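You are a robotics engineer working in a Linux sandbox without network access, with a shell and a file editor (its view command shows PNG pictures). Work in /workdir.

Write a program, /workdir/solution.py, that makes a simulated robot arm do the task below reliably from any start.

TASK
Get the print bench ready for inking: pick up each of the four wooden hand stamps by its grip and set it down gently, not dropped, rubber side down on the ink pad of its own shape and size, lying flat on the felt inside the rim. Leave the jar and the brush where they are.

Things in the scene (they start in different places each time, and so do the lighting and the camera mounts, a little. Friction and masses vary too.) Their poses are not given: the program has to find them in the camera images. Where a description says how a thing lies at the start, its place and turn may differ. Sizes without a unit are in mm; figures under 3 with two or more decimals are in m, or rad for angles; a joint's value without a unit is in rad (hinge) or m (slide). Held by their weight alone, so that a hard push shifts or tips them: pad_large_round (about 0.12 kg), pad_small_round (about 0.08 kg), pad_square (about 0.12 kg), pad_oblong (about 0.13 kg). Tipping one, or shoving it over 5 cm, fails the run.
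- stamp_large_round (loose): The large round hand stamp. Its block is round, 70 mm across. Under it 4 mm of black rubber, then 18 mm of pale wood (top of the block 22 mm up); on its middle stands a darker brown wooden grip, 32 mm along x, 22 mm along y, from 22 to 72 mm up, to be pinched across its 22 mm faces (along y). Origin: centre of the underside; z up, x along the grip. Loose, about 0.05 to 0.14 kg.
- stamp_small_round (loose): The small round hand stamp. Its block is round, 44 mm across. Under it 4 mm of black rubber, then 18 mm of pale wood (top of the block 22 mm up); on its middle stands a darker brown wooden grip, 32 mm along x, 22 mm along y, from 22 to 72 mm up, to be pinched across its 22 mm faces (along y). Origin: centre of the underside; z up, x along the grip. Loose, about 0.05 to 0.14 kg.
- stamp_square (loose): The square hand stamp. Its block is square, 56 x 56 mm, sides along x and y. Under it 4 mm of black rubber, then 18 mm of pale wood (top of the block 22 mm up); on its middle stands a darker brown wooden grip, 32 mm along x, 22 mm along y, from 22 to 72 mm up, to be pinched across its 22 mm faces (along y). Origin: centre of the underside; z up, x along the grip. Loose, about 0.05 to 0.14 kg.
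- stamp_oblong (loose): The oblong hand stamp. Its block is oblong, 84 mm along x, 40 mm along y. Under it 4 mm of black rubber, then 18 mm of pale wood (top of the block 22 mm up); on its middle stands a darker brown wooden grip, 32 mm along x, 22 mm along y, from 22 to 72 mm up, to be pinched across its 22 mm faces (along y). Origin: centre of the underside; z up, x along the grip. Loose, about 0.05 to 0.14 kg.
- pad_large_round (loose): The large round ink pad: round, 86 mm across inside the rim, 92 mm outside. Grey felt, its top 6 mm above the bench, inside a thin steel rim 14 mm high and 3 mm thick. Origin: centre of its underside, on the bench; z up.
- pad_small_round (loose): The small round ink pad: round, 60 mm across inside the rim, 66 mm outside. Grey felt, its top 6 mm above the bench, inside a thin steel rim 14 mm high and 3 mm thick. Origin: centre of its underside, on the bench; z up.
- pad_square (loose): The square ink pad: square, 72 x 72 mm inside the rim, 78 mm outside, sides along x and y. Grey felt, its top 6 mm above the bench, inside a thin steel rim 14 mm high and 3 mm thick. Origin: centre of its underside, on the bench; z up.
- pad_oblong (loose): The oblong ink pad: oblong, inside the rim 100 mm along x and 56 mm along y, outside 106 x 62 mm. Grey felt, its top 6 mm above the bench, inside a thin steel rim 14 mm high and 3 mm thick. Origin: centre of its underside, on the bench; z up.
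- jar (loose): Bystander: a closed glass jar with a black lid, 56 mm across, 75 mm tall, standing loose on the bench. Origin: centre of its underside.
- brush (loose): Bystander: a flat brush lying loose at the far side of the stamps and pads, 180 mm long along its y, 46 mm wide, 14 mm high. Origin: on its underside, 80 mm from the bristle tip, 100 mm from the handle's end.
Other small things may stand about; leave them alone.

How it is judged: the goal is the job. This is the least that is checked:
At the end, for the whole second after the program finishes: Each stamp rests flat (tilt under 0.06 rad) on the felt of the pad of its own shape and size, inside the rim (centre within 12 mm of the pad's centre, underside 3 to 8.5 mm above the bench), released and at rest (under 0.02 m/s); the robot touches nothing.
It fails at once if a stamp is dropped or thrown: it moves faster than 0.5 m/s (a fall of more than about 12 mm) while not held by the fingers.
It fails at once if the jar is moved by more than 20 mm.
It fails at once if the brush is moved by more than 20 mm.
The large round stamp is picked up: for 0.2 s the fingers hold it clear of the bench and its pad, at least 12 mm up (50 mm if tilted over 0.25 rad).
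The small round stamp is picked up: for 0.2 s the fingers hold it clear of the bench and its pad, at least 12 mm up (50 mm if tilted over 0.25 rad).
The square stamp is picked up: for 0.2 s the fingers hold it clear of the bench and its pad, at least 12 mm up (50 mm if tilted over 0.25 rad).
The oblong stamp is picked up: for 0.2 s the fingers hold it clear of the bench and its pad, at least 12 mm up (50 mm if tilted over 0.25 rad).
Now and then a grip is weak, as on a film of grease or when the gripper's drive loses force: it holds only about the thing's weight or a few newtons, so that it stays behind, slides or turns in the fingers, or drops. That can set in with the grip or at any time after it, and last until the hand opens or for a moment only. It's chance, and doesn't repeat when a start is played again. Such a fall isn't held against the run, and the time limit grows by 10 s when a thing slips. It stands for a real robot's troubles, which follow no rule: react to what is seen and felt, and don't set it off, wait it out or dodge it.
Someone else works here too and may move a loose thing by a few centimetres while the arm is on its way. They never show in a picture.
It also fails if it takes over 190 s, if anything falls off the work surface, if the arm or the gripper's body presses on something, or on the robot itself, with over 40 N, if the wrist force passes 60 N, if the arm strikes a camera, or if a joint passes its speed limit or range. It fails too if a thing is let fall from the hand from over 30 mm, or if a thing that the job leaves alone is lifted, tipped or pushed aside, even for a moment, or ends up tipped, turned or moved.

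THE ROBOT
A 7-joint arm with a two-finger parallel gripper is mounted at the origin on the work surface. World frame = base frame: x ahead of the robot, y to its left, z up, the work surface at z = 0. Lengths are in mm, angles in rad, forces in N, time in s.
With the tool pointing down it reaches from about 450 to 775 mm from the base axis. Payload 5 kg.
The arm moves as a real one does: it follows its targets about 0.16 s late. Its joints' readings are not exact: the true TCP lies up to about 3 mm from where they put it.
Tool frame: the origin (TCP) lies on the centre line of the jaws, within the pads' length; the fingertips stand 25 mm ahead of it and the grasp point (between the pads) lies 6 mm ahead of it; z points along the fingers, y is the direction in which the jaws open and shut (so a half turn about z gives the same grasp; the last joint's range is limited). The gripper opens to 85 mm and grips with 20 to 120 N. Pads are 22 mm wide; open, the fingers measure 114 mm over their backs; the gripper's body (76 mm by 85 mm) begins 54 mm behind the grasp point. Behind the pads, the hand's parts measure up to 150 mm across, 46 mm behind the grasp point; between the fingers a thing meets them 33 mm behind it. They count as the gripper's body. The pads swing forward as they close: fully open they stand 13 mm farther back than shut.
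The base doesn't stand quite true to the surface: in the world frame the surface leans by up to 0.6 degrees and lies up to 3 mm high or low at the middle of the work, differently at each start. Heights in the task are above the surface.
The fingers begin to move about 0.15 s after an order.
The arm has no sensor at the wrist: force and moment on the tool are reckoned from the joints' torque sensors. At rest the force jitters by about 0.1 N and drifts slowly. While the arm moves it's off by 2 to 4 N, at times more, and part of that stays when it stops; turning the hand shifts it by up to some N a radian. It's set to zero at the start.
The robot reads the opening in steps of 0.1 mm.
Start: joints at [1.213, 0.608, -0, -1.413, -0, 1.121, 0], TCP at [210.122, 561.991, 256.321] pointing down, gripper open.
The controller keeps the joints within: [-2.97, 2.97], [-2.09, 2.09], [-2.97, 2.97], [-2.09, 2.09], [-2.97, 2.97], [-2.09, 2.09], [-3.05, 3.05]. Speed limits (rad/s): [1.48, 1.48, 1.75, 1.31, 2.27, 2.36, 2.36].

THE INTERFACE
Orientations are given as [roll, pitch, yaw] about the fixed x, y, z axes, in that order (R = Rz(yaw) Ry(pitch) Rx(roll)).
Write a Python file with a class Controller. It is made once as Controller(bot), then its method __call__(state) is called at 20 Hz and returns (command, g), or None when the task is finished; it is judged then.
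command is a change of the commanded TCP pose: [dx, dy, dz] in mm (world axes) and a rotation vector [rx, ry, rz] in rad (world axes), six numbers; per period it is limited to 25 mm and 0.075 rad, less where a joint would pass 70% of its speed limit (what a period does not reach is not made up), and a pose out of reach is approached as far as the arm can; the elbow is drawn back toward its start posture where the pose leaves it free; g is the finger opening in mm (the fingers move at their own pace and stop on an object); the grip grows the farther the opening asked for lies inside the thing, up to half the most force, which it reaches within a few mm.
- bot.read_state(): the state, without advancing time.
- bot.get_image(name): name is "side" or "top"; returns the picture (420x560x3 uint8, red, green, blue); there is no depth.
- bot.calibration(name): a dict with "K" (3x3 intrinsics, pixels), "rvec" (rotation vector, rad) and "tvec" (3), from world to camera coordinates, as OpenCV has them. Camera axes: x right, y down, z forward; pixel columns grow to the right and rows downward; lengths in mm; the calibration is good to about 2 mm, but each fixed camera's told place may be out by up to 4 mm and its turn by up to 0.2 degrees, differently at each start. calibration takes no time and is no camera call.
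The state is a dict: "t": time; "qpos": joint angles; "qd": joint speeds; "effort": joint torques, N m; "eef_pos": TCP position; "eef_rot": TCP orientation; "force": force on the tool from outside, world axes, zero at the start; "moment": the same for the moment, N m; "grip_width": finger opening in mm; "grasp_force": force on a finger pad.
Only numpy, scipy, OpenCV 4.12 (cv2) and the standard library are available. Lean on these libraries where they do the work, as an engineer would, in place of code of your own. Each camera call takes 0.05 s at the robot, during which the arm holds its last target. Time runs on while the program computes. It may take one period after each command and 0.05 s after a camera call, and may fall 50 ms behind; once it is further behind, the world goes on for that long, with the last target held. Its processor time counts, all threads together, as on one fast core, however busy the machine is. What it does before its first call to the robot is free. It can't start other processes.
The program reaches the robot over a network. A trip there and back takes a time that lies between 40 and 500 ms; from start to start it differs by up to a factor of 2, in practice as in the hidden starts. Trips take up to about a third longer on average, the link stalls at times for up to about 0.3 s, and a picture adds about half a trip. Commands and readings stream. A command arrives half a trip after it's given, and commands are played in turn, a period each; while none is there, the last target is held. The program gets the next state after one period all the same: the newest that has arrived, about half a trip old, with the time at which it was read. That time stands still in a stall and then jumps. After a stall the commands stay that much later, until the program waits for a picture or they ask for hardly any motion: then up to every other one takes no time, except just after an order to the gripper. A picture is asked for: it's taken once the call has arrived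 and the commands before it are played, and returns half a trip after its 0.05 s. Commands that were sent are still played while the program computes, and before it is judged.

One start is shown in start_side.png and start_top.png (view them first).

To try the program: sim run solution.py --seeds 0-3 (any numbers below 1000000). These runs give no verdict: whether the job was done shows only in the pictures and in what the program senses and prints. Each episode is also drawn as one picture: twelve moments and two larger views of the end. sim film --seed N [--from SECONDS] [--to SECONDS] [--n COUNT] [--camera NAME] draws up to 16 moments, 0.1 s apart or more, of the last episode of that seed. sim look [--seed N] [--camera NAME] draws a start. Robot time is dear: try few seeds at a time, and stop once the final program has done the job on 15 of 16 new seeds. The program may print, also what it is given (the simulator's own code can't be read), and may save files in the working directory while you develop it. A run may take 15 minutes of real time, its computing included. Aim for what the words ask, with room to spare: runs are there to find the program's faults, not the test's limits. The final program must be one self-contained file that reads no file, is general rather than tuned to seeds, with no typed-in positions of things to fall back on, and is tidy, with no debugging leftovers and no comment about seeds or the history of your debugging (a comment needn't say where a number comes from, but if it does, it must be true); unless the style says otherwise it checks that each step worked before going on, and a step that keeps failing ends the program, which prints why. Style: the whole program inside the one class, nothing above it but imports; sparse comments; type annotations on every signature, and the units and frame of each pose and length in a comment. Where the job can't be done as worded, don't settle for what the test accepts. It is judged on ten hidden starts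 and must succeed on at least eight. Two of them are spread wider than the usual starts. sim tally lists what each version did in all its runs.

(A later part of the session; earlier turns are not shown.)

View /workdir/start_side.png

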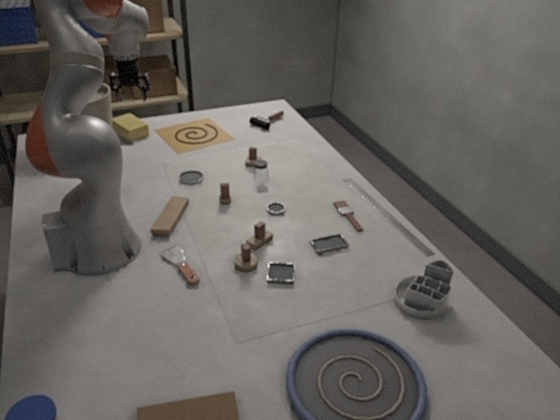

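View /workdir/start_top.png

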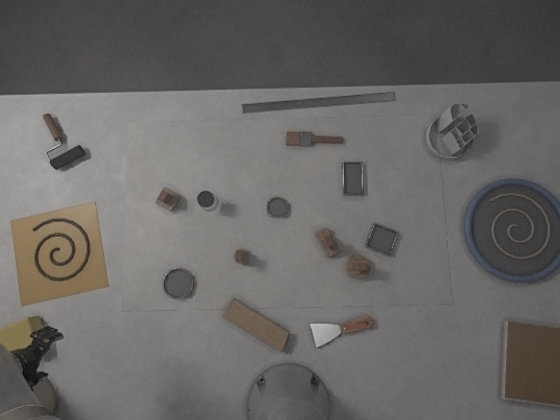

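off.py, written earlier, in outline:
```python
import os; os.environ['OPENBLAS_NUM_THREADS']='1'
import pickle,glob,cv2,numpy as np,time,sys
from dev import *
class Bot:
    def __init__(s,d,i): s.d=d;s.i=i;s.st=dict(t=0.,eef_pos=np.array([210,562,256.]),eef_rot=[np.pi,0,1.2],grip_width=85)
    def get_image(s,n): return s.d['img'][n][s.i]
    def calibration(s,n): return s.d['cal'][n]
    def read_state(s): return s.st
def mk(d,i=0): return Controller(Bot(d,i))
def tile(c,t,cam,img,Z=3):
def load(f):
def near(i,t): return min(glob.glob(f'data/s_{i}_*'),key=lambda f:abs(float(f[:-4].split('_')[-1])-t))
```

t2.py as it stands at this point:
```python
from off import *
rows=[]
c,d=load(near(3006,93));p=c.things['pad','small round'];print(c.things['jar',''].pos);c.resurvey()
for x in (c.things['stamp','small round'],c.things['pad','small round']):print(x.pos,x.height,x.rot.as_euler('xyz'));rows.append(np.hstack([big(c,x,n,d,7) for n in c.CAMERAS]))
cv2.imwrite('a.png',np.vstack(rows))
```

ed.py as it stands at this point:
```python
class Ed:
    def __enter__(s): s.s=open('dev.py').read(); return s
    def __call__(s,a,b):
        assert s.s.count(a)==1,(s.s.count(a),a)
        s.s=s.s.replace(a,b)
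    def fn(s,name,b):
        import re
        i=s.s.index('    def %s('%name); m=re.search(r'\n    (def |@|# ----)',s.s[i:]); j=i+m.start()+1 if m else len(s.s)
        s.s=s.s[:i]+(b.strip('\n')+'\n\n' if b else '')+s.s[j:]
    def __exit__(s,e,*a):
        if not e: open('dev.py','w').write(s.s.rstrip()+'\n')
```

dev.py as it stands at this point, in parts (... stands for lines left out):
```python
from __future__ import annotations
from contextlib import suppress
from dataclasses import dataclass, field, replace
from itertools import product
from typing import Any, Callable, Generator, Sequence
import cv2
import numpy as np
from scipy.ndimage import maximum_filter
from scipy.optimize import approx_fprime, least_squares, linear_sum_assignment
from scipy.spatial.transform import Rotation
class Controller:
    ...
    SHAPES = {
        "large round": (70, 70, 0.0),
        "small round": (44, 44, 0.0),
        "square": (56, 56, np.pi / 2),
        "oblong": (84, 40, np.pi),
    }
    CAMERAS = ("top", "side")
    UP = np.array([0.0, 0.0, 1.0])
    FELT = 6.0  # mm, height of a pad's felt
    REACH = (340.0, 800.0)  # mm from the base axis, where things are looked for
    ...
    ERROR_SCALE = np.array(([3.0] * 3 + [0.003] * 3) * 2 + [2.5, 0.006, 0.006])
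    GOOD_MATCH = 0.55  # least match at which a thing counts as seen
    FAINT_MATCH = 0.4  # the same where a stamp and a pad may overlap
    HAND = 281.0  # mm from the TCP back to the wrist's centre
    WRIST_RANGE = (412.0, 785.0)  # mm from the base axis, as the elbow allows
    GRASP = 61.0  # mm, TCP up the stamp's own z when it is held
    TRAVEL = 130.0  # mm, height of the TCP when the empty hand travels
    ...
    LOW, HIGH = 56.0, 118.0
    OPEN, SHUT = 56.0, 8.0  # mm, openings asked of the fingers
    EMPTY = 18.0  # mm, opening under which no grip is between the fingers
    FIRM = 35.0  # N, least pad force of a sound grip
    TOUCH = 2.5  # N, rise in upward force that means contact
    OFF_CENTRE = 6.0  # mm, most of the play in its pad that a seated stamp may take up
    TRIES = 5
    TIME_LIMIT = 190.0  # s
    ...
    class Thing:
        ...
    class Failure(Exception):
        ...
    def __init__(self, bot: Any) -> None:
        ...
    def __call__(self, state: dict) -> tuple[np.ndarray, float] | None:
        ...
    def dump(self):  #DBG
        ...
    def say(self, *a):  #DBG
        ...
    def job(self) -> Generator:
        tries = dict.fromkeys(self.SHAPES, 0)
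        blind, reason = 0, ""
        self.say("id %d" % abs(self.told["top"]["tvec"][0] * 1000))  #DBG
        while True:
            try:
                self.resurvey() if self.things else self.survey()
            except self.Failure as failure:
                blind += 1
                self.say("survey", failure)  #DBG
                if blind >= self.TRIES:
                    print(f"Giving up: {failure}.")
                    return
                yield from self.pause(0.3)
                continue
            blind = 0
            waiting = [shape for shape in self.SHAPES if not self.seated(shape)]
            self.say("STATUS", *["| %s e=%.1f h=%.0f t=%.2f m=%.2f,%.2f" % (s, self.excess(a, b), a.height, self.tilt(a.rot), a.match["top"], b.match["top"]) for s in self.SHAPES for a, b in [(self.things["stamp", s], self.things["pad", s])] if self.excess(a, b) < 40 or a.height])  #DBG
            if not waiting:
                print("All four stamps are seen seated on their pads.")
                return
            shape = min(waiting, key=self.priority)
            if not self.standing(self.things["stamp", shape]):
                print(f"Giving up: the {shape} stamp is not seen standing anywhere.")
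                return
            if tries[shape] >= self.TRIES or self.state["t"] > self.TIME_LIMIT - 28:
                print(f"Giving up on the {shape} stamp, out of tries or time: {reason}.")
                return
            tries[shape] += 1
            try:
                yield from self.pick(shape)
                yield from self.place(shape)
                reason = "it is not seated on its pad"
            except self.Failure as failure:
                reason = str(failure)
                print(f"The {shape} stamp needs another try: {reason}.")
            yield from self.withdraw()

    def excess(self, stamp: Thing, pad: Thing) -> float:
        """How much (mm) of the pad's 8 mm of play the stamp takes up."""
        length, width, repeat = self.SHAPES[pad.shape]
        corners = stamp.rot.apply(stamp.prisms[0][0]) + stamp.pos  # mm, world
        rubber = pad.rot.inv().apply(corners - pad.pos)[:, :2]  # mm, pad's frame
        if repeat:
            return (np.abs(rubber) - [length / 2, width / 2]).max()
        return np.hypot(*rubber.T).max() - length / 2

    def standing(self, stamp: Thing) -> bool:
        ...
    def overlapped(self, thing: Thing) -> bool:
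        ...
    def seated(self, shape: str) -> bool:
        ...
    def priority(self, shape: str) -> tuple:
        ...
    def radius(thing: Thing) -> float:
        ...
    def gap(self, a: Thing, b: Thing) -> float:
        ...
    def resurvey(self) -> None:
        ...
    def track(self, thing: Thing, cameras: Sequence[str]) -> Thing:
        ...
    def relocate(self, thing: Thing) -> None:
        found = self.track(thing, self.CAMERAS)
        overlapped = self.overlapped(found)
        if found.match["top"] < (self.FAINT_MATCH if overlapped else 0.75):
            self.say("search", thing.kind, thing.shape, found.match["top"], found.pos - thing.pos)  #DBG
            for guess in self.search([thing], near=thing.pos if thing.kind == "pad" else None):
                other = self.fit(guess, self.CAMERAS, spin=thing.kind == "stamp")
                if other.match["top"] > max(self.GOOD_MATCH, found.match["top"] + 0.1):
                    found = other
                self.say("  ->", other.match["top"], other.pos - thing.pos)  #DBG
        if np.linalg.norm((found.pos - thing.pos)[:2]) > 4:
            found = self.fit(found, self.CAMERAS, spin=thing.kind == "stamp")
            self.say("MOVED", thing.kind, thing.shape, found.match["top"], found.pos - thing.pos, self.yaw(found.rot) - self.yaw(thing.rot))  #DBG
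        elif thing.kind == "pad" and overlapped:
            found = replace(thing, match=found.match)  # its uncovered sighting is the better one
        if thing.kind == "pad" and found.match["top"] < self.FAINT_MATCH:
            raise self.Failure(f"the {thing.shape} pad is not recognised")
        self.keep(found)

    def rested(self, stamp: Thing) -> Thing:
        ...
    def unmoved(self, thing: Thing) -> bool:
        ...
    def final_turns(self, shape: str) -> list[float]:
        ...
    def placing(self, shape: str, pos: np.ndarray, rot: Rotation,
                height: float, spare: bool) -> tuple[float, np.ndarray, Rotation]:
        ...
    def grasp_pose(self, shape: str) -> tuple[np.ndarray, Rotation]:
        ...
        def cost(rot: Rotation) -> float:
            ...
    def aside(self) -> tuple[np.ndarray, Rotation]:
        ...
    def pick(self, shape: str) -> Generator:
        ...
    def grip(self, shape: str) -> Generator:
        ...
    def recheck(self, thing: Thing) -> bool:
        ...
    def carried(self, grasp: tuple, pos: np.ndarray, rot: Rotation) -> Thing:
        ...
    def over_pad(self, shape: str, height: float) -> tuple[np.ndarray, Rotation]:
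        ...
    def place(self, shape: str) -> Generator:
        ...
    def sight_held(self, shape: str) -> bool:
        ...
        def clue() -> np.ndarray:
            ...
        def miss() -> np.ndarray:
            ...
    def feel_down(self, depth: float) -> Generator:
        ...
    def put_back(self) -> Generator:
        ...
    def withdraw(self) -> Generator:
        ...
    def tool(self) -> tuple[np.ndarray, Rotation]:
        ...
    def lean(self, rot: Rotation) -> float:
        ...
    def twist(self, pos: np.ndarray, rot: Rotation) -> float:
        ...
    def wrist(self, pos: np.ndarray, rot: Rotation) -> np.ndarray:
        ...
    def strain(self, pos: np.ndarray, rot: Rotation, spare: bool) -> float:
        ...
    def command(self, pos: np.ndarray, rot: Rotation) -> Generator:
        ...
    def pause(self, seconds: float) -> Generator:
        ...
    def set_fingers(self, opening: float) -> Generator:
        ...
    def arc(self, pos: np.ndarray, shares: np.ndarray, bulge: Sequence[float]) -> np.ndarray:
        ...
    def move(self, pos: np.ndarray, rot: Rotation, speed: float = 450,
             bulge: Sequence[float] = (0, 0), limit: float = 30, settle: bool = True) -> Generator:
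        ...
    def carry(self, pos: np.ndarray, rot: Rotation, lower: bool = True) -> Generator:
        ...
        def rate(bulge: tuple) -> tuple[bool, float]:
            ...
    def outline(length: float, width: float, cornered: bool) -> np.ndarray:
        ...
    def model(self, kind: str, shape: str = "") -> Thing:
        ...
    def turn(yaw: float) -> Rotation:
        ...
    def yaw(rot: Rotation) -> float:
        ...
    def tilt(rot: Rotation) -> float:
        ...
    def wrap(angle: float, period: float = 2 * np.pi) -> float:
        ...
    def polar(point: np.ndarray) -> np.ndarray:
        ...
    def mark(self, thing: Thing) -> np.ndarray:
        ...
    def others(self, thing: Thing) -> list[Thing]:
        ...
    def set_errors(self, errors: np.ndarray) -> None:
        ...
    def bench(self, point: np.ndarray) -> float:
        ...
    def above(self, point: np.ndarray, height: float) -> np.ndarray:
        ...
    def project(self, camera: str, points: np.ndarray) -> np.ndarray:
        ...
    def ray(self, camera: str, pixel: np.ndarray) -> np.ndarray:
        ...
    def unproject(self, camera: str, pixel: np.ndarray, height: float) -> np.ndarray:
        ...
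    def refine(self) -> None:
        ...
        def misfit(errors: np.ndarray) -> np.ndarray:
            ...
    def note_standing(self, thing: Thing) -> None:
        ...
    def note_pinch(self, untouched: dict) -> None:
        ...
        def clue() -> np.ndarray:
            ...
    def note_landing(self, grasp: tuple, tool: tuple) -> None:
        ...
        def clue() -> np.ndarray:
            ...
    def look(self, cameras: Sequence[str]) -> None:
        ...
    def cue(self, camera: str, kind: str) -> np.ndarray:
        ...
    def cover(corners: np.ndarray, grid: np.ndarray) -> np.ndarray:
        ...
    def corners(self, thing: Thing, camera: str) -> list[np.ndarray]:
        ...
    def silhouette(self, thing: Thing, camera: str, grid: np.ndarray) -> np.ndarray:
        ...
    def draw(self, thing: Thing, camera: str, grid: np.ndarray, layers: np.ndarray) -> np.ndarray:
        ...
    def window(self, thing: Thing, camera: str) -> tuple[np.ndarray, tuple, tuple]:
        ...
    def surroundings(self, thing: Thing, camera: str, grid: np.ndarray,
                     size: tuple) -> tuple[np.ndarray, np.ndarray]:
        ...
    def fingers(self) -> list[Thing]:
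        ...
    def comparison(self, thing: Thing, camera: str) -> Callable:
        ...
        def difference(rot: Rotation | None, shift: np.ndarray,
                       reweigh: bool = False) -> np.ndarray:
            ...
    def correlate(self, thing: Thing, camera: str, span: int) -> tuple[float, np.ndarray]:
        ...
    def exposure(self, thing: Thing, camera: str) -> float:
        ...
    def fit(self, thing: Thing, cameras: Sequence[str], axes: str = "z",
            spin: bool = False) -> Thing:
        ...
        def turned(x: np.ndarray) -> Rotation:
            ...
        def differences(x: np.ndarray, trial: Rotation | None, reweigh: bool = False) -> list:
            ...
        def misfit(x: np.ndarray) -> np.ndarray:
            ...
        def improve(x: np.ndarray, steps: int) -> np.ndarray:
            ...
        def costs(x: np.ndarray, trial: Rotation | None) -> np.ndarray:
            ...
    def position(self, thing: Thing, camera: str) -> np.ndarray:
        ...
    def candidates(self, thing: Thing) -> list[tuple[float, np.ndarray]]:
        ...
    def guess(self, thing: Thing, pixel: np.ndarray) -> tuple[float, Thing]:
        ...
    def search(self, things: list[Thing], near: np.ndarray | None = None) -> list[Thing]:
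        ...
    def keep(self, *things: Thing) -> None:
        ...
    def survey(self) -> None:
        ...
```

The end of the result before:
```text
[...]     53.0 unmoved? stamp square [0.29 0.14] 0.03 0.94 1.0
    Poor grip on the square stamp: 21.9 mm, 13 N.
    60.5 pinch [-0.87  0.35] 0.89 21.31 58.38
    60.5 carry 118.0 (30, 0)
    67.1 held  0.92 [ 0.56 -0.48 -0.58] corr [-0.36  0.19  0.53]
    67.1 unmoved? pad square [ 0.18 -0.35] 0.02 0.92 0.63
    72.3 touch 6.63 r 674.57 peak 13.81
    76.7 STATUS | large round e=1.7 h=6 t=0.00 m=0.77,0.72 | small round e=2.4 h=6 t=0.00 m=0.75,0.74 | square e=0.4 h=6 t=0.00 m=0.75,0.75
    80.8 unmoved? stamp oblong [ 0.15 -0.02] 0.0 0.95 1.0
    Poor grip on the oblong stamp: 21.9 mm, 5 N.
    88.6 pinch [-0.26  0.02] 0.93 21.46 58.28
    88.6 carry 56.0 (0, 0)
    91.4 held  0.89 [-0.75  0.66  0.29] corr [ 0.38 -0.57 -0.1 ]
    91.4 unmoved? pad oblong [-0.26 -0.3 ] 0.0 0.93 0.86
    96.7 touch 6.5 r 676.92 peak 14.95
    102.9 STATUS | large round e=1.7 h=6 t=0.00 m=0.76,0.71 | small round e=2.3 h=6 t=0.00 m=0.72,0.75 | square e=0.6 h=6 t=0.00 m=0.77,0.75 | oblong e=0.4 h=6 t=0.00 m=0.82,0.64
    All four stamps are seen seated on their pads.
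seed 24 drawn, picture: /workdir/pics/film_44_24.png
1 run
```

```bash
cd /workdir; tail -24 o1.txt | cut -c1-200; cat > t2.py <<'E'
from off import *
rows=[]
for t in (47.9,72.0,108.8):
    f=near(3851,t);c,d=load(f);p=c.things['pad','square'];c.resurvey();q=c.things['pad','square'];s=c.things['stamp','square'];print(f,p.pos,q.pos,s.pos,c.fit(p,c.CAMERAS).match,c.fit(p,c.CAMERAS).pos)
    rows.append(np.hstack([big(c,p,'top',d,7),big(c,q,'top',d,7)[:,315:],big(c,s,'top',d,7)[:,315:],big(c,s,'side',d,7)]))
cv2.imwrite('a.png',np.vstack(rows))
E
python3 t2.py
```

View /workdir/a.png

```text
    55.9 pinch [-0.82  0.18] 0.89 21.31 58.34
    55.9 carry 118.0 (30, 0)
    62.4 held  0.92 [ 0.45 -0.46 -0.61] corr [-0.3   0.17  0.57]
    62.4 unmoved? pad square [ 0.17 -0.35] 0.03 0.92 0.63
    67.6 touch 6.61 r 674.79 peak 14.56
    72.0 MOVED pad square 0.78 [-2.36 -6.75 -0.06] 0.02
    72.0 STATUS | large round e=1.9 h=6 t=0.00 m=0.77,0.73 | small round e=2.5 h=6 t=0.00 m=0.75,0.74 | square e=7.5 h=6 t=0.00 m=0.77,0.78
    76.3 unmoved? stamp oblong [ 0.14 -0.08] 0.0 0.95 1.0
    79.4 pinch [-0.17  0.13] 0.93 21.46 58.18
    79.4 carry 56.0 (0, 0)
    82.2 held  0.9 [-0.94  0.79  0.33] corr [ 0.49 -0.7  -0.11]
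    82.2 unmoved? pad oblong [-0.25 -0.3 ] 0.01 0.93 0.86
    87.4 touch 6.57 r 676.93 peak 13.23
    93.5 STATUS | large round e=1.8 h=6 t=0.00 m=0.76,0.72 | small round e=2.6 h=6 t=0.00 m=0.73,0.76 | square e=8.7 h=6 t=0.00 m=0.80,0.79 | oblong e=0.6 h=6 t=0.00 m=0.82,0.64
    96.5 unmoved? stamp square [ 0.06 -0.13] 0.0 0.92 0.8
    99.6 pinch [ 0.15 -0.05] 0.76 21.31 58.4
    99.6 carry 56.0 (0, 0)
    101.4 held  0.91 [ 0.32 -0.35 -0.48] corr [-0.03  0.54  0.14]
    101.4 unmoved? pad square [ 0.37 -0.97] 0.02 0.91 0.61
    104.4 touch 13.31 r 668.78 peak 7.48
    108.8 STATUS | large round e=2.0 h=6 t=0.00 m=0.77,0.73 | small round e=2.5 h=6 t=0.00 m=0.72,0.74 | square e=1.1 h=6 t=0.00 m=0.74,0.74 | oblong e=0.5 h=6 t=0.00 m=0.81,0.63
    All four stamps are seen seated on their pads.
seed 24 drawn, picture: /workdir/pics/film_43_24.png
1 run
data/s_3851_048.3.pkl [578.   350.98  -1.01] [578.37 351.1   -1.01] [ 624.5  -304.79   -4.46] {'top': np.float64(0.9612175754397971), 'side': np.float64(0.9517243975773991)} [578.37 351.1   -1.01]
0.0 MOVED pad square 0.78 [-2.36 -6.75 -0.06] 0.02
data/s_3851_072.0.pkl [578.52 347.15   0.5 ] [576.16 340.39   0.44] [577.94 347.01   6.5 ] {'top': np.float64(0.7649596255461317), 'side': np.float64(0.5970661073818806)} [577.17 343.34   0.47]
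data/s_3851_108.8.pkl [576.14 339.71   0.4 ] [576.14 339.71   0.4 ] [576.24 340.87   6.41] {'top': np.float64(0.735669449361041), 'side': np.float64(0.6288303304538738)} [577.43 343.11   0.44]
```

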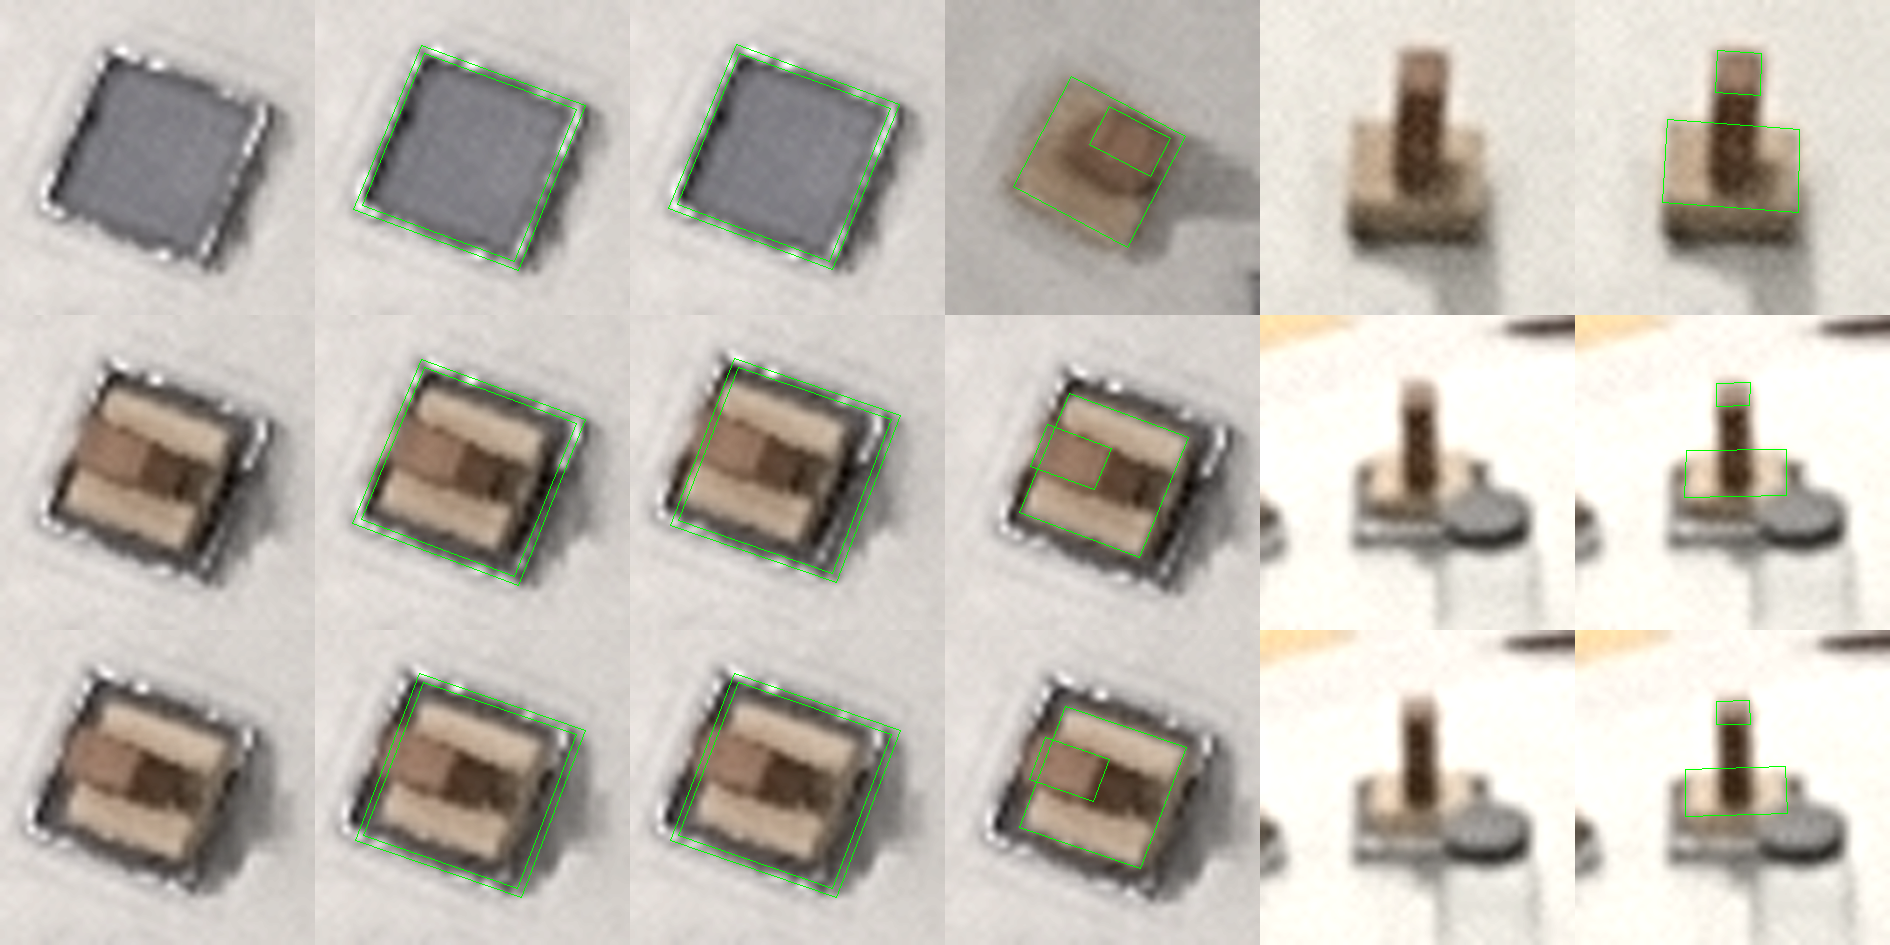

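```bash
cd /workdir; python3 - <<'E'
from ed import Ed
with Ed() as r:
    r('''        if np.linalg.norm((found.pos - thing.pos)[:2]) > 4:
''','''        shift = np.linalg.norm((found.pos - thing.pos)[:2])  # mm
        if thing.kind == "pad" and overlapped and shift < 14:
            found = replace(thing, match=found.match)  # its uncovered sighting is the better one
        elif shift > 4:
''')
    r('''        elif thing.kind == "pad" and overlapped:
            found = replace(thing, match=found.match)  # its uncovered sighting is the better one
''','')
    r.fn('place','''
    def line_up(self, shape: str, doubt: bool) -> Generator:
        """Brings the stamp over its pad, sighting the pad from above if in doubt.

        Returns whether the side camera sees the stamp there.
        """
        confirmed = False
        for _ in range(self.TRIES):
            pad = self.things["pad", shape]
            self.keep(self.carried(self.grasp, *self.tool()))
            yield from self.carry(*self.over_pad(shape, self.LOW))
            self.look(["side"])
            seen = self.sight_held(shape)
            if confirmed or not doubt and self.unmoved(pad):
                return seen
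            yield from self.carry(*self.aside(), lower=False)
            confirmed, doubt = self.recheck(pad), False
        raise self.Failure("its pad keeps moving")

    def place(self, shape: str) -> Generator:
        covered = self.overlapped(self.things["pad", shape])
        for doubt in (covered, True):
            seen = yield from self.line_up(shape, doubt)
            # A stamp that may have slid unseen is felt down all the way.
            height = (21 if seen else 45) if self.unsure else 17  # mm
            pos, rot = self.over_pad(shape, height)
            yield from self.move(pos, rot, speed=70, limit=12)
            yield from self.feel_down(height + 8)
            height += self.tool()[0][2] - pos[2]
            self.say("touch", height, "peak", max(l[9] for l in self.log[-15:]))  #DBG
            if height < self.FELT + 4.5 or self.late():
                break
            print(f"The {shape} stamp touched {height - self.FELT:.0f} mm early.")
        self.landing = self.grasp, self.tool()
''')
    r('self.state["t"] > self.TIME_LIMIT - 28','self.late()')
    r('''    def excess(''','''    def late(self) -> bool:
        """Whether too little time is left for another try."""
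        return self.state["t"] > self.TIME_LIMIT - 32

    def excess(''')
E
grep -v '#DBG' dev.py | cat -s | python3 -c "
import sys;s=sys.stdin.read().replace('Rotation\n\nclass','Rotation\n\n\nclass');open('solution.py','w').write(s)"; python3 -m pyflakes solution.py; awk 'length>100' solution.py; sed -n 1,560p solution.py
```

```text
        return seen and np.linalg.norm(shift) < 1.4 and turn < (0.09 if thing.kind == "pad" else 0.25)
            if abs(self.state["grip_width"] - width) < 0.3 and (gripping or abs(width - self.opening) < 4):
            seconds = max(length / speed, stretch / 180, abs(swing) / 0.9, abs(twist) * (0.7 + 2 * self.lean(rot)),
                if np.linalg.norm(now_pos - pos) < 0.6 and (now_rot * rot.inv()).magnitude() < 0.006:
from __future__ import annotations

from contextlib import suppress
from dataclasses import dataclass, field, replace
from itertools import product
from typing import Any, Callable, Generator, Sequence

import cv2
import numpy as np
from scipy.ndimage import maximum_filter
from scipy.optimize import approx_fprime, least_squares, linear_sum_assignment
from scipy.spatial.transform import Rotation


class Controller:
    """Sets four hand stamps on their ink pads.

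    Lengths are in mm, angles in rad, forces in N and times in s. Poses are in the
    world frame unless a comment names another; a "height" is above the bench.
    """

    # Stamp blocks: size along the stamp's own x and y (mm), and the turn (rad)
    # after which the outline repeats, 0 for a round one.
    SHAPES = {
        "large round": (70, 70, 0.0),
        "small round": (44, 44, 0.0),
        "square": (56, 56, np.pi / 2),
        "oblong": (84, 40, np.pi),
    }
    CAMERAS = ("top", "side")
    UP = np.array([0.0, 0.0, 1.0])
    FELT = 6.0  # mm, height of a pad's felt
    REACH = (340.0, 800.0)  # mm from the base axis, where things are looked for
    # Expected size of the set-up's errors: each camera's place (mm) and turn (rad),
    # then the bench's level (mm) and its slopes along x and y.
    ERROR_SCALE = np.array(([3.0] * 3 + [0.003] * 3) * 2 + [2.5, 0.006, 0.006])
    GOOD_MATCH = 0.55  # least match at which a thing counts as seen
    FAINT_MATCH = 0.4  # the same where a stamp and a pad may overlap

    HAND = 281.0  # mm from the TCP back to the wrist's centre
    WRIST_RANGE = (412.0, 785.0)  # mm from the base axis, as the elbow allows
    GRASP = 61.0  # mm, TCP up the stamp's own z when it is held
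    TRAVEL = 130.0  # mm, height of the TCP when the empty hand travels
    # Heights (mm) at which a stamp clears pads, and clears anything, even if it has
    # slid down to the fingertips.
    LOW, HIGH = 56.0, 118.0
    OPEN, SHUT = 56.0, 8.0  # mm, openings asked of the fingers
    EMPTY = 18.0  # mm, opening under which no grip is between the fingers
    FIRM = 35.0  # N, least pad force of a sound grip
    TOUCH = 2.5  # N, rise in upward force that means contact
    OFF_CENTRE = 6.0  # mm, most of the play in its pad that a seated stamp may take up
    TRIES = 5
    TIME_LIMIT = 190.0  # s

    @dataclass(eq=False)
    class Thing:
        kind: str
        shape: str
        prisms: list  # each (bottom corners, top corners), mm, own frame
        mark: float  # mm up its own z: the point that sightings refer to
        pos: np.ndarray | None = None  # mm, world: centre of the underside
        rot: Rotation = field(default_factory=Rotation.identity)  # own frame to world
        height: float = 0.0  # mm, of its origin
        pixels: dict = field(default_factory=dict)  # px, the mark in each camera
        match: dict = field(default_factory=dict)  # share of each picture patch it explains

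    class Failure(Exception):
        """A step that did not work."""

    def __init__(self, bot: Any) -> None:
        cv2.setNumThreads(1)
        self.bot = bot
        self.told = {name: bot.calibration(name) for name in self.CAMERAS}
        self.eye = {}  # mm, world: each camera's centre
        self.lens = {}  # world directions to homogeneous pixels
        self.set_errors(np.zeros(len(self.ERROR_SCALE)))
        self.things, self.views, self.cues, self.evidence = {}, {}, {}, []
        self.state = bot.read_state()
        self.target = self.tool()  # commanded TCP pose (mm, world)
        self.lookout = self.target[0]  # mm, world: the start, clear of both cameras' views
        self.opening = self.OPEN  # mm
        self.grasp = None  # while a stamp is held: its last sighting and the TCP pose then
        self.unsure = False  # whether the stamp may sit in the hand otherwise than planned
        self.landing = None  # the last grasp and the TCP pose at its touch-down
        self.steps = self.job()

    def __call__(self, state: dict) -> tuple[np.ndarray, float] | None:
        self.state = state
        try:
            command = next(self.steps, None)
        except self.Failure as failure:
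            print(f"Giving up: {failure}.")
            return None
        return None if command is None else (command, self.opening)

    # ---- The job ----

    def job(self) -> Generator:
        tries = dict.fromkeys(self.SHAPES, 0)
        blind, reason = 0, ""
        while True:
            try:
                self.resurvey() if self.things else self.survey()
            except self.Failure as failure:
                blind += 1
                if blind >= self.TRIES:
                    print(f"Giving up: {failure}.")
                    return
                yield from self.pause(0.3)
                continue
            blind = 0
            waiting = [shape for shape in self.SHAPES if not self.seated(shape)]
            if not waiting:
                print("All four stamps are seen seated on their pads.")
                return
            shape = min(waiting, key=self.priority)
            if not self.standing(self.things["stamp", shape]):
                print(f"Giving up: the {shape} stamp is not seen standing anywhere.")
                return
            if tries[shape] >= self.TRIES or self.late():
                print(f"Giving up on the {shape} stamp, out of tries or time: {reason}.")
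                return
            tries[shape] += 1
            try:
                yield from self.pick(shape)
                yield from self.place(shape)
                reason = "it is not seated on its pad"
            except self.Failure as failure:
                reason = str(failure)
                print(f"The {shape} stamp needs another try: {reason}.")
            yield from self.withdraw()

    def late(self) -> bool:
        """Whether too little time is left for another try."""
        return self.state["t"] > self.TIME_LIMIT - 32

    def excess(self, stamp: Thing, pad: Thing) -> float:
        """How much (mm) of the pad's 8 mm of play the stamp takes up."""
        length, width, repeat = self.SHAPES[pad.shape]
        corners = stamp.rot.apply(stamp.prisms[0][0]) + stamp.pos  # mm, world
        rubber = pad.rot.inv().apply(corners - pad.pos)[:, :2]  # mm, pad's frame
        if repeat:
            return (np.abs(rubber) - [length / 2, width / 2]).max()
        return np.hypot(*rubber.T).max() - length / 2

    def standing(self, stamp: Thing) -> bool:
        """Whether the stamp was recognised, grip upwards, when last looked for."""
        return stamp.match["top"] > (self.FAINT_MATCH if self.overlapped(stamp) else 0.68)

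    def overlapped(self, thing: Thing) -> bool:
        return any(self.gap(thing, other) < -30 for other in self.others(thing))

    def seated(self, shape: str) -> bool:
        stamp, pad = self.things["stamp", shape], self.things["pad", shape]
        return (self.standing(stamp) and self.tilt(stamp.rot) < 0.05
                and self.excess(stamp, pad) < self.OFF_CENTRE)

    def priority(self, shape: str) -> tuple:
        """Free, visible pads first; then round stamps, which forgive a rough calibration."""
        stamp, pad = self.things["stamp", shape], self.things["pad", shape]
        covered = any(t.kind == "stamp" and self.gap(t, pad) < -10 for t in self.others(stamp))
        hidden = min(self.exposure(t, "side") for t in (stamp, pad)) < 0.6
        return (not self.standing(stamp), covered, hidden, self.SHAPES[shape][2],
                np.linalg.norm(stamp.pos - pad.pos))

    @staticmethod
    def radius(thing: Thing) -> float:
        """Radius (mm) of the circle around the thing's footprint."""
        return float(np.hypot(*thing.prisms[0][0, 0, :2]))

    def gap(self, a: Thing, b: Thing) -> float:
        """Distance (mm) between the circles around two things."""
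        return np.linalg.norm((a.pos - b.pos)[:2]) - self.radius(a) - self.radius(b)

    def resurvey(self) -> None:
        """Brings every thing's pose up to date."""
        self.look(self.CAMERAS)
        for kind in ("stamp", "pad"):
            for shape in self.SHAPES:
                self.relocate(self.things[kind, shape])
        for shape in self.SHAPES:
            self.keep(self.rested(self.things["stamp", shape]))
        jar = self.things.get(("jar", ""))
        if jar is None or self.correlate(jar, "top", 1)[0] < 0.6:
            self.keep(*self.search([self.model("jar")]))
        if self.landing and not self.unsure:
            self.note_landing(*self.landing)
        self.landing = None

    def track(self, thing: Thing, cameras: Sequence[str]) -> Thing:
        """Fits the thing where it was, or nearby if it matches better there."""
        first = cameras[0]
        found = self.fit(thing, cameras)
        shift = self.correlate(thing, first, 8)[1]  # px
        if np.abs(shift).max() > 1.5:
            nearby = replace(thing, pixels={first: self.project(first, self.mark(thing)) + shift})
            nearby = self.fit(replace(nearby, pos=self.position(nearby, first)), cameras)
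            if nearby.match[first] > found.match[first] + 0.08:
                return nearby
        return found

    def relocate(self, thing: Thing) -> None:
        found = self.track(thing, self.CAMERAS)
        overlapped = self.overlapped(found)
        if found.match["top"] < (self.FAINT_MATCH if overlapped else 0.75):
            for guess in self.search([thing], near=thing.pos if thing.kind == "pad" else None):
                other = self.fit(guess, self.CAMERAS, spin=thing.kind == "stamp")
                if other.match["top"] > max(self.GOOD_MATCH, found.match["top"] + 0.1):
                    found = other
        shift = np.linalg.norm((found.pos - thing.pos)[:2])  # mm
        if thing.kind == "pad" and overlapped and shift < 14:
            found = replace(thing, match=found.match)  # its uncovered sighting is the better one
        elif shift > 4:
            found = self.fit(found, self.CAMERAS, spin=thing.kind == "stamp")
        if thing.kind == "pad" and found.match["top"] < self.FAINT_MATCH:
            raise self.Failure(f"the {thing.shape} pad is not recognised")
        self.keep(found)

    def rested(self, stamp: Thing) -> Thing:
        """The stamp with its height and tilt: flat on bench or felt, or perched on a rim."""
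        pads = [t for t in self.others(stamp) if t.kind == "pad" and self.gap(stamp, t) < 0]
        flat = replace(stamp, rot=self.turn(self.yaw(stamp.rot)), height=self.FELT)
        flat.pos = self.position(flat, "top")
        if any(self.excess(flat, pad) < self.OFF_CENTRE for pad in pads):
            return flat
        flat.height = self.FELT if any(self.excess(flat, pad) < 15 for pad in pads) else 0.0
        if pads and self.exposure(stamp, "side") > 0.5:
            free = self.fit(stamp, self.CAMERAS, "xyz")
            free = self.fit(free, self.CAMERAS, "xyz", spin=True)
            trials = [replace(free, height=height) for height in np.arange(17.0)]
            free = min(trials, key=lambda t: np.linalg.norm(
                self.position(t, "top") - self.position(t, "side")))
            if self.tilt(free.rot) > 0.11:
                flat = free
            elif free.height > 9:
                flat.height = free.height
        return replace(flat, pos=self.position(flat, "top"))

    def unmoved(self, thing: Thing) -> bool:
        """Whether the side picture shows the thing where it was last sighted."""
        now = self.track(thing, ["side"])
        shift = now.pixels["side"] - self.project("side", self.mark(thing))  # px
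        turn = (now.rot * thing.rot.inv()).magnitude() if self.SHAPES[thing.shape][2] else 0
        seen = now.match["side"] > self.GOOD_MATCH and self.exposure(thing, "side") > 0.35
        return seen and np.linalg.norm(shift) < 1.4 and turn < (0.09 if thing.kind == "pad" else 0.25)

    def final_turns(self, shape: str) -> list[float]:
        """Turns (rad, about world z) that line the stamp up with its pad."""
        repeat = self.SHAPES[shape][2]
        turn = self.yaw(self.things["pad", shape].rot) - self.yaw(self.things["stamp", shape].rot)
        steps = np.arange(0, 2 * np.pi - 0.01, repeat or np.pi / 6)
        return list(self.wrap(steps + (turn if repeat else 0.0)))

    def placing(self, shape: str, pos: np.ndarray, rot: Rotation,
                height: float, spare: bool) -> tuple[float, np.ndarray, Rotation]:
        """Cost and TCP pose (mm, world) for the stamp level over its pad at a height (mm),
        given the TCP pose (mm, world) that holds it where it is now."""
        stamp, pad = self.things["stamp", shape], self.things["pad", shape]
        start, options = self.twist(pos, rot), []
        for turn in self.final_turns(shape):
            change = self.turn(self.yaw(stamp.rot) + turn) * stamp.rot.inv()
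            pose = self.above(pad.pos, height) + change.apply(pos - stamp.pos), change * rot
            cost = self.strain(*pose, spare) + abs(turn) + 0.3 * abs(self.twist(*pose) - start)
            options.append((cost, *pose))
        return min(options, key=lambda option: option[0])

    def grasp_pose(self, shape: str) -> tuple[np.ndarray, Rotation]:
        """TCP pose (mm, world) on the grip; it leans about the jaws' axis if reach demands."""
        stamp = self.things["stamp", shape]
        pos = stamp.pos + stamp.rot.apply(self.UP * self.GRASP)

        def cost(rot: Rotation) -> float:
            here = self.strain(pos, rot, spare=True)
            return here if np.isinf(here) else here + self.placing(shape, pos, rot, 0, True)[0]

        for lean in np.arange(0, 0.66, 0.05):
            rot = min((stamp.rot * Rotation.from_euler("xyz", [np.pi, side * lean, flip])
                       for side in (-1, 1) for flip in (0, np.pi)), key=cost)
            if np.isfinite(cost(rot)):
                return pos, rot
        raise self.Failure("it or its pad is out of reach")

    def aside(self) -> tuple[np.ndarray, Rotation]:
        """A TCP pose (mm, world) that shows the top camera what is now under the hand."""
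        pos, rot = self.target
        swing = self.turn(-np.copysign(0.6, pos[1]))
        return swing.apply(pos), swing * rot

    def pick(self, shape: str) -> Generator:
        confirmed = False
        for _ in range(self.TRIES):
            stamp = self.things["stamp", shape]
            pos, rot = self.grasp_pose(shape)
            yield from self.move(pos + stamp.rot.apply(self.UP) * (self.TRAVEL - self.GRASP), rot)
            self.look(["side"])
            if confirmed or self.unmoved(stamp):
                break
            yield from self.move(*self.aside())
            confirmed = self.recheck(stamp)
        else:
            raise self.Failure("it keeps moving")
        yield from self.move(pos, rot, speed=70, limit=15)
        yield from self.grip(shape)

    def grip(self, shape: str) -> Generator:
        """Closes the fingers until they sit firmly and squarely across the grip."""
        untouched, sense, last = self.views, 1, np.inf
        for attempt in range(4):
            stamp = self.things["stamp", shape]
            yield from self.set_fingers(self.SHUT)
            self.look(["side"])
            width, force = self.state["grip_width"], self.state["grasp_force"]  # mm, N
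            if self.EMPTY < width < 23 + attempt / 2 and force > self.FIRM:
                self.grasp = (stamp, *self.tool())
                self.unsure = stamp.height > self.FELT or self.tilt(stamp.rot) > 0.05
                if not self.unsure:
                    self.note_pinch(untouched)
                return
            print(f"Poor grip on the {shape} stamp: {width:.1f} mm, {force:.0f} N.")
            if width <= self.EMPTY:
                break
            yield from self.set_fingers(self.OPEN)
            if width >= 23:
                # The width tells by how much the grip is turned, but not which way.
                twist = np.pi / 2 if 30.8 < width < 33 else (width - 21) / 19
                sense, last = -sense if width > last else sense, width
                self.keep(replace(stamp, rot=stamp.rot * self.turn(sense * twist)))
                yield from self.move(*self.grasp_pose(shape), limit=15)
        raise self.Failure("the fingers get no proper hold of it")

    def recheck(self, thing: Thing) -> bool:
        """Sights the thing from above; true if it had stayed in place."""
        self.look(self.CAMERAS)
        self.relocate(thing)
        return np.linalg.norm(self.things[thing.kind, thing.shape].pos - thing.pos) < 3

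    def carried(self, grasp: tuple, pos: np.ndarray, rot: Rotation) -> Thing:
        """The grasped stamp when the TCP has this pose (mm, world)."""
        stamp, grasp_pos, grasp_rot = grasp
        # The fingers centre it along the tool's y; along x and z it stays as it stood.
        origin = grasp_rot.inv().apply(self.position(stamp, "top") - grasp_pos) * [1, 0, 1]
        origin = pos + rot.apply(origin)  # mm, world
        return replace(stamp, pos=origin, rot=rot * grasp_rot.inv() * stamp.rot,
                       height=origin[2] - self.bench(origin), pixels={})

    def over_pad(self, shape: str, height: float) -> tuple[np.ndarray, Rotation]:
        """TCP pose (mm, world) that holds the stamp over its pad at a height (mm)."""
        cost, pos, rot = self.placing(shape, *self.tool(), height, spare=False)
        if not np.isfinite(cost):
            raise self.Failure("its pad is out of reach")
        return pos, rot

    def line_up(self, shape: str, doubt: bool) -> Generator:
        """Brings the stamp over its pad, sighting the pad from above if in doubt.

        Returns whether the side camera sees the stamp there.
        """
        confirmed = False
        for _ in range(self.TRIES):
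            pad = self.things["pad", shape]
            self.keep(self.carried(self.grasp, *self.tool()))
            yield from self.carry(*self.over_pad(shape, self.LOW))
            self.look(["side"])
            seen = self.sight_held(shape)
            if confirmed or not doubt and self.unmoved(pad):
                return seen
            yield from self.carry(*self.aside(), lower=False)
            confirmed, doubt = self.recheck(pad), False
        raise self.Failure("its pad keeps moving")

    def place(self, shape: str) -> Generator:
        covered = self.overlapped(self.things["pad", shape])
        for doubt in (covered, True):
            seen = yield from self.line_up(shape, doubt)
            # A stamp that may have slid unseen is felt down all the way.
            height = (21 if seen else 45) if self.unsure else 17  # mm
            pos, rot = self.over_pad(shape, height)
            yield from self.move(pos, rot, speed=70, limit=12)
            yield from self.feel_down(height + 8)
            height += self.tool()[0][2] - pos[2]
            if height < self.FELT + 4.5 or self.late():
                break
            print(f"The {shape} stamp touched {height - self.FELT:.0f} mm early.")
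        self.landing = self.grasp, self.tool()

    def sight_held(self, shape: str) -> bool:
        """Corrects the held stamp's position from the side picture, if it shows there."""
        grasp, tool, stamp = self.grasp, self.tool(), self.things["stamp", shape]
        seen = self.fit(stamp, ["side"], axes="")
        if seen.match["side"] < 0.85 or self.unsure or np.linalg.norm(seen.pos - stamp.pos) > 9:
            fits = [self.fit(replace(stamp, pos=stamp.pos - self.UP * slide), ["side"], axes="")
                    for slide in (8, 16, 24, 32)]
            seen = max([seen, *fits], key=lambda t: t.match["side"] + 0.05 * (t is seen))
        if seen.match["side"] < self.GOOD_MATCH or self.exposure(stamp, "side") < 0.18:
            return False

        def clue() -> np.ndarray:
            expected = self.project("side", self.mark(self.carried(grasp, *tool)))
            return (expected - seen.pixels["side"]) / 0.5

        def miss() -> np.ndarray:
            """From where the stamp should be to the camera's line of sight (mm, world)."""
            ray, sight = self.ray("side", seen.pixels["side"]), self.mark(stamp) - self.eye["side"]
            return ray * (ray @ sight) - sight

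        self.unsure |= np.linalg.norm(miss()) > 7
        if self.unsure:
            ray, shift = self.ray("side", seen.pixels["side"]), miss()
            stamp.pos = stamp.pos + shift - ray * (shift[:2] @ ray[:2]) / (ray[:2] @ ray[:2])
        else:
            self.evidence.append(clue)
            self.refine()
            stamp = self.carried(grasp, *tool)
            stamp.pos = stamp.pos + miss() / 2
        self.keep(stamp)
        return True

    def feel_down(self, depth: float) -> Generator:
        """Lowers the hand by up to a depth (mm), until the stamp bears on something."""
        floor, forces = self.target[0][2] - depth, []  # mm, world z; N
        deadline = self.state["t"] + depth
        while self.target[0][2] > floor and self.state["t"] < deadline:
            pos = self.tool()[0]
            forces.append(self.state["force"][2])
            if forces[-1] - np.median(forces[-16:]) > self.TOUCH or forces[-1] - forces[0] > 8:
                yield from self.command(np.r_[self.target[0][:2], pos[2] + 0.1], self.target[1])
                yield from self.pause(0.25)
                return
            # The arm is stiff, most of all near its base. Bounding the command's lead
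            # (mm) over the last reading bounds the contact force, however late the link.
            lead = 0.6 * (self.polar(pos)[0] / 430) ** 1.2
            z = max(self.target[0][2] - lead / 5, pos[2] - lead)  # mm, world
            yield from self.command(np.r_[self.target[0][:2], z], self.target[1])
        raise self.Failure("no surface was felt under it")

    def put_back(self) -> Generator:
        _, pos, rot = self.grasp
        depth = 40 if self.unsure else 8  # mm
        yield from self.carry(pos + self.UP * self.LOW, rot)
        yield from self.move(pos + self.UP * depth, rot, speed=70, limit=12)
        yield from self.feel_down(depth + 8)

    def withdraw(self) -> Generator:
        """Puts back a stamp that has not landed, lets go and leaves the cameras' view."""
        if self.grasp:
            if not self.landing and self.state["grip_width"] > self.EMPTY:
                with suppress(self.Failure):
                    yield from self.put_back()
            stamp, self.grasp = self.carried(self.grasp, *self.tool()), None
            if self.state["grip_width"] > self.EMPTY and stamp.height > 45:
                raise self.Failure(f"the {stamp.shape} stamp cannot be set down")
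            self.keep(replace(stamp, pos=self.above(stamp.pos, self.FELT), height=self.FELT))
        yield from self.set_fingers(self.OPEN)
        pos, rot = self.tool()
        rise = max(0.0, self.bench(pos) + self.TRAVEL - pos[2])  # mm
        yield from self.move(pos + self.UP * rise, rot, settle=False)
        yaw = self.polar(self.lookout)[1] + self.twist(pos, rot)
        yield from self.move(self.lookout, Rotation.from_euler("xz", [np.pi, yaw]))

    # ---- Motion ----

    def tool(self) -> tuple[np.ndarray, Rotation]:
        """Measured TCP pose (mm, world)."""
        return np.array(self.state["eef_pos"]), Rotation.from_euler("xyz", self.state["eef_rot"])

    def lean(self, rot: Rotation) -> float:
        """Angle of a TCP orientation (world) from pointing straight down."""
        return np.pi - self.tilt(rot)

    def twist(self, pos: np.ndarray, rot: Rotation) -> float:
        """Roughly the last joint's turn from mid-range at a TCP pose (mm, world)."""
        return self.wrap(self.yaw(rot) - self.polar(pos)[1])

    def wrist(self, pos: np.ndarray, rot: Rotation) -> np.ndarray:
        """The wrist's centre (mm, world, with z = 0) at a TCP pose (mm, world)."""
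        return (pos - rot.apply(self.UP) * self.HAND) * [1, 1, 0]

    def strain(self, pos: np.ndarray, rot: Rotation, spare: bool) -> float:
        """How awkward a TCP pose (mm, world) is: infinite if out of reach, or, with spare,
        if it leaves no room for corrections."""
        radius, twist = np.linalg.norm(self.wrist(pos, rot)), abs(self.twist(pos, rot))
        near, far = self.WRIST_RANGE
        near = max(near, self.polar(pos)[0] - 70)  # leaning inwards straightens the wrist
        fits = near + 6 * spare < radius < far - 6 * spare
        return twist / 2 if fits and twist + self.lean(rot) < 2.85 - 0.15 * spare else np.inf

    def command(self, pos: np.ndarray, rot: Rotation) -> Generator:
        """One period towards a TCP pose (mm, world)."""
        change = np.r_[pos - self.target[0], (rot * self.target[1].inv()).as_rotvec()]
        self.target = pos, rot
        yield change
        if self.grasp:
            self.unsure |= self.state["grasp_force"] < self.FIRM
            if self.state["grip_width"] < self.EMPTY:
                raise self.Failure("it slipped out of the fingers")

    def pause(self, seconds: float) -> Generator:
        end = self.state["t"] + seconds
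        while self.state["t"] < end:
            yield from self.command(*self.target)

    def set_fingers(self, opening: float) -> Generator:
        """Asks for an opening (mm) and waits until the fingers have stopped."""
        while self.opening != opening:
            pace = 1.5 if 17 < self.opening < 34 else 6.0  # mm a period, slow around contact
            self.opening = float(np.clip(opening, self.opening - pace, self.opening + pace))
            yield from self.command(*self.target)
        yield from self.pause(0.2)
        for _ in range(12):
            width = self.state["grip_width"]  # mm
            yield from self.pause(0.15)
            gripping = self.state["grasp_force"] > self.FIRM and self.opening == self.SHUT
            if abs(self.state["grip_width"] - width) < 0.3 and (gripping or abs(width - self.opening) < 4):
                return

    def arc(self, pos: np.ndarray, shares: np.ndarray, bulge: Sequence[float]) -> np.ndarray:
        """Points on the way round the base to pos (mm, world); bulge is a bow and an S (mm)."""
        start = self.polar(self.target[0])
        radius, bearing, z = (start + shares[:, None] * (self.polar(pos) - start)).T
        radius = radius + np.sin(np.pi * np.outer(shares, [1, 2])) @ bulge
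        return np.c_[radius * np.cos(bearing), radius * np.sin(bearing), z]

    def move(self, pos: np.ndarray, rot: Rotation, speed: float = 450,
             bulge: Sequence[float] = (0, 0), limit: float = 30, settle: bool = True) -> Generator:
        """Moves to a TCP pose (mm, world) at up to speed (mm/s), stopping at a force limit (N)."""
        rest = np.array(self.state["force"])
        for _ in range(3):
            start_pos, start_rot = self.target
            start, end = self.polar(start_pos), self.polar(pos)
            swing = end[1] - start[1]
            twist = self.twist(pos, rot) - self.twist(start_pos, start_rot)
            lean = ((self.turn(swing + twist) * start_rot).inv() * rot).as_rotvec()
            way = self.arc(pos, np.linspace(0, 1, 21), bulge)
            # Lengths (mm) the way would have at its fastest pace: in all, and by the elbow.
            length = 20 * np.linalg.norm(np.diff(way, axis=0), axis=1).max()
            stretch = 20 * np.hypot(np.diff(np.hypot(*way.T[:2])), np.diff(way[:, 2])).max()
            seconds = max(length / speed, stretch / 180, abs(swing) / 0.9, abs(twist) * (0.7 + 2 * self.lean(rot)),
                          abs(swing + twist) / 1.3, np.linalg.norm(lean) / 0.5)
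            profile = np.convolve(np.ones(int(seconds * 20) + 1), np.hanning(9)[1:-1])
            shares = np.cumsum(profile) / profile.sum()
            for share, point in zip(shares, self.arc(pos, shares, bulge)):
                turned = self.turn(share * (swing + twist)) * start_rot
                turned = turned * Rotation.from_rotvec(share * lean)
                wrist = self.wrist(point, turned)
                scale = np.clip(np.linalg.norm(wrist), *self.WRIST_RANGE) / np.linalg.norm(wrist)
                yield from self.command(point + wrist * (scale - 1), turned)
                force = self.state["force"]
                if min(np.linalg.norm(force - rest), np.linalg.norm(force)) > limit:
                    yield from self.command(self.tool()[0], self.target[1])
                    raise self.Failure("the hand ran into something")
            if not settle:
                return
            yield from self.pause(0.2)
            deadline = self.state["t"] + 1.2
            while self.state["t"] < deadline:
                now_pos, now_rot = self.tool()
                if np.linalg.norm(now_pos - pos) < 0.6 and (now_rot * rot.inv()).magnitude() < 0.006:
                    return
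                yield from self.command(*self.target)
            self.target, bulge = self.tool(), (0, 0)
```

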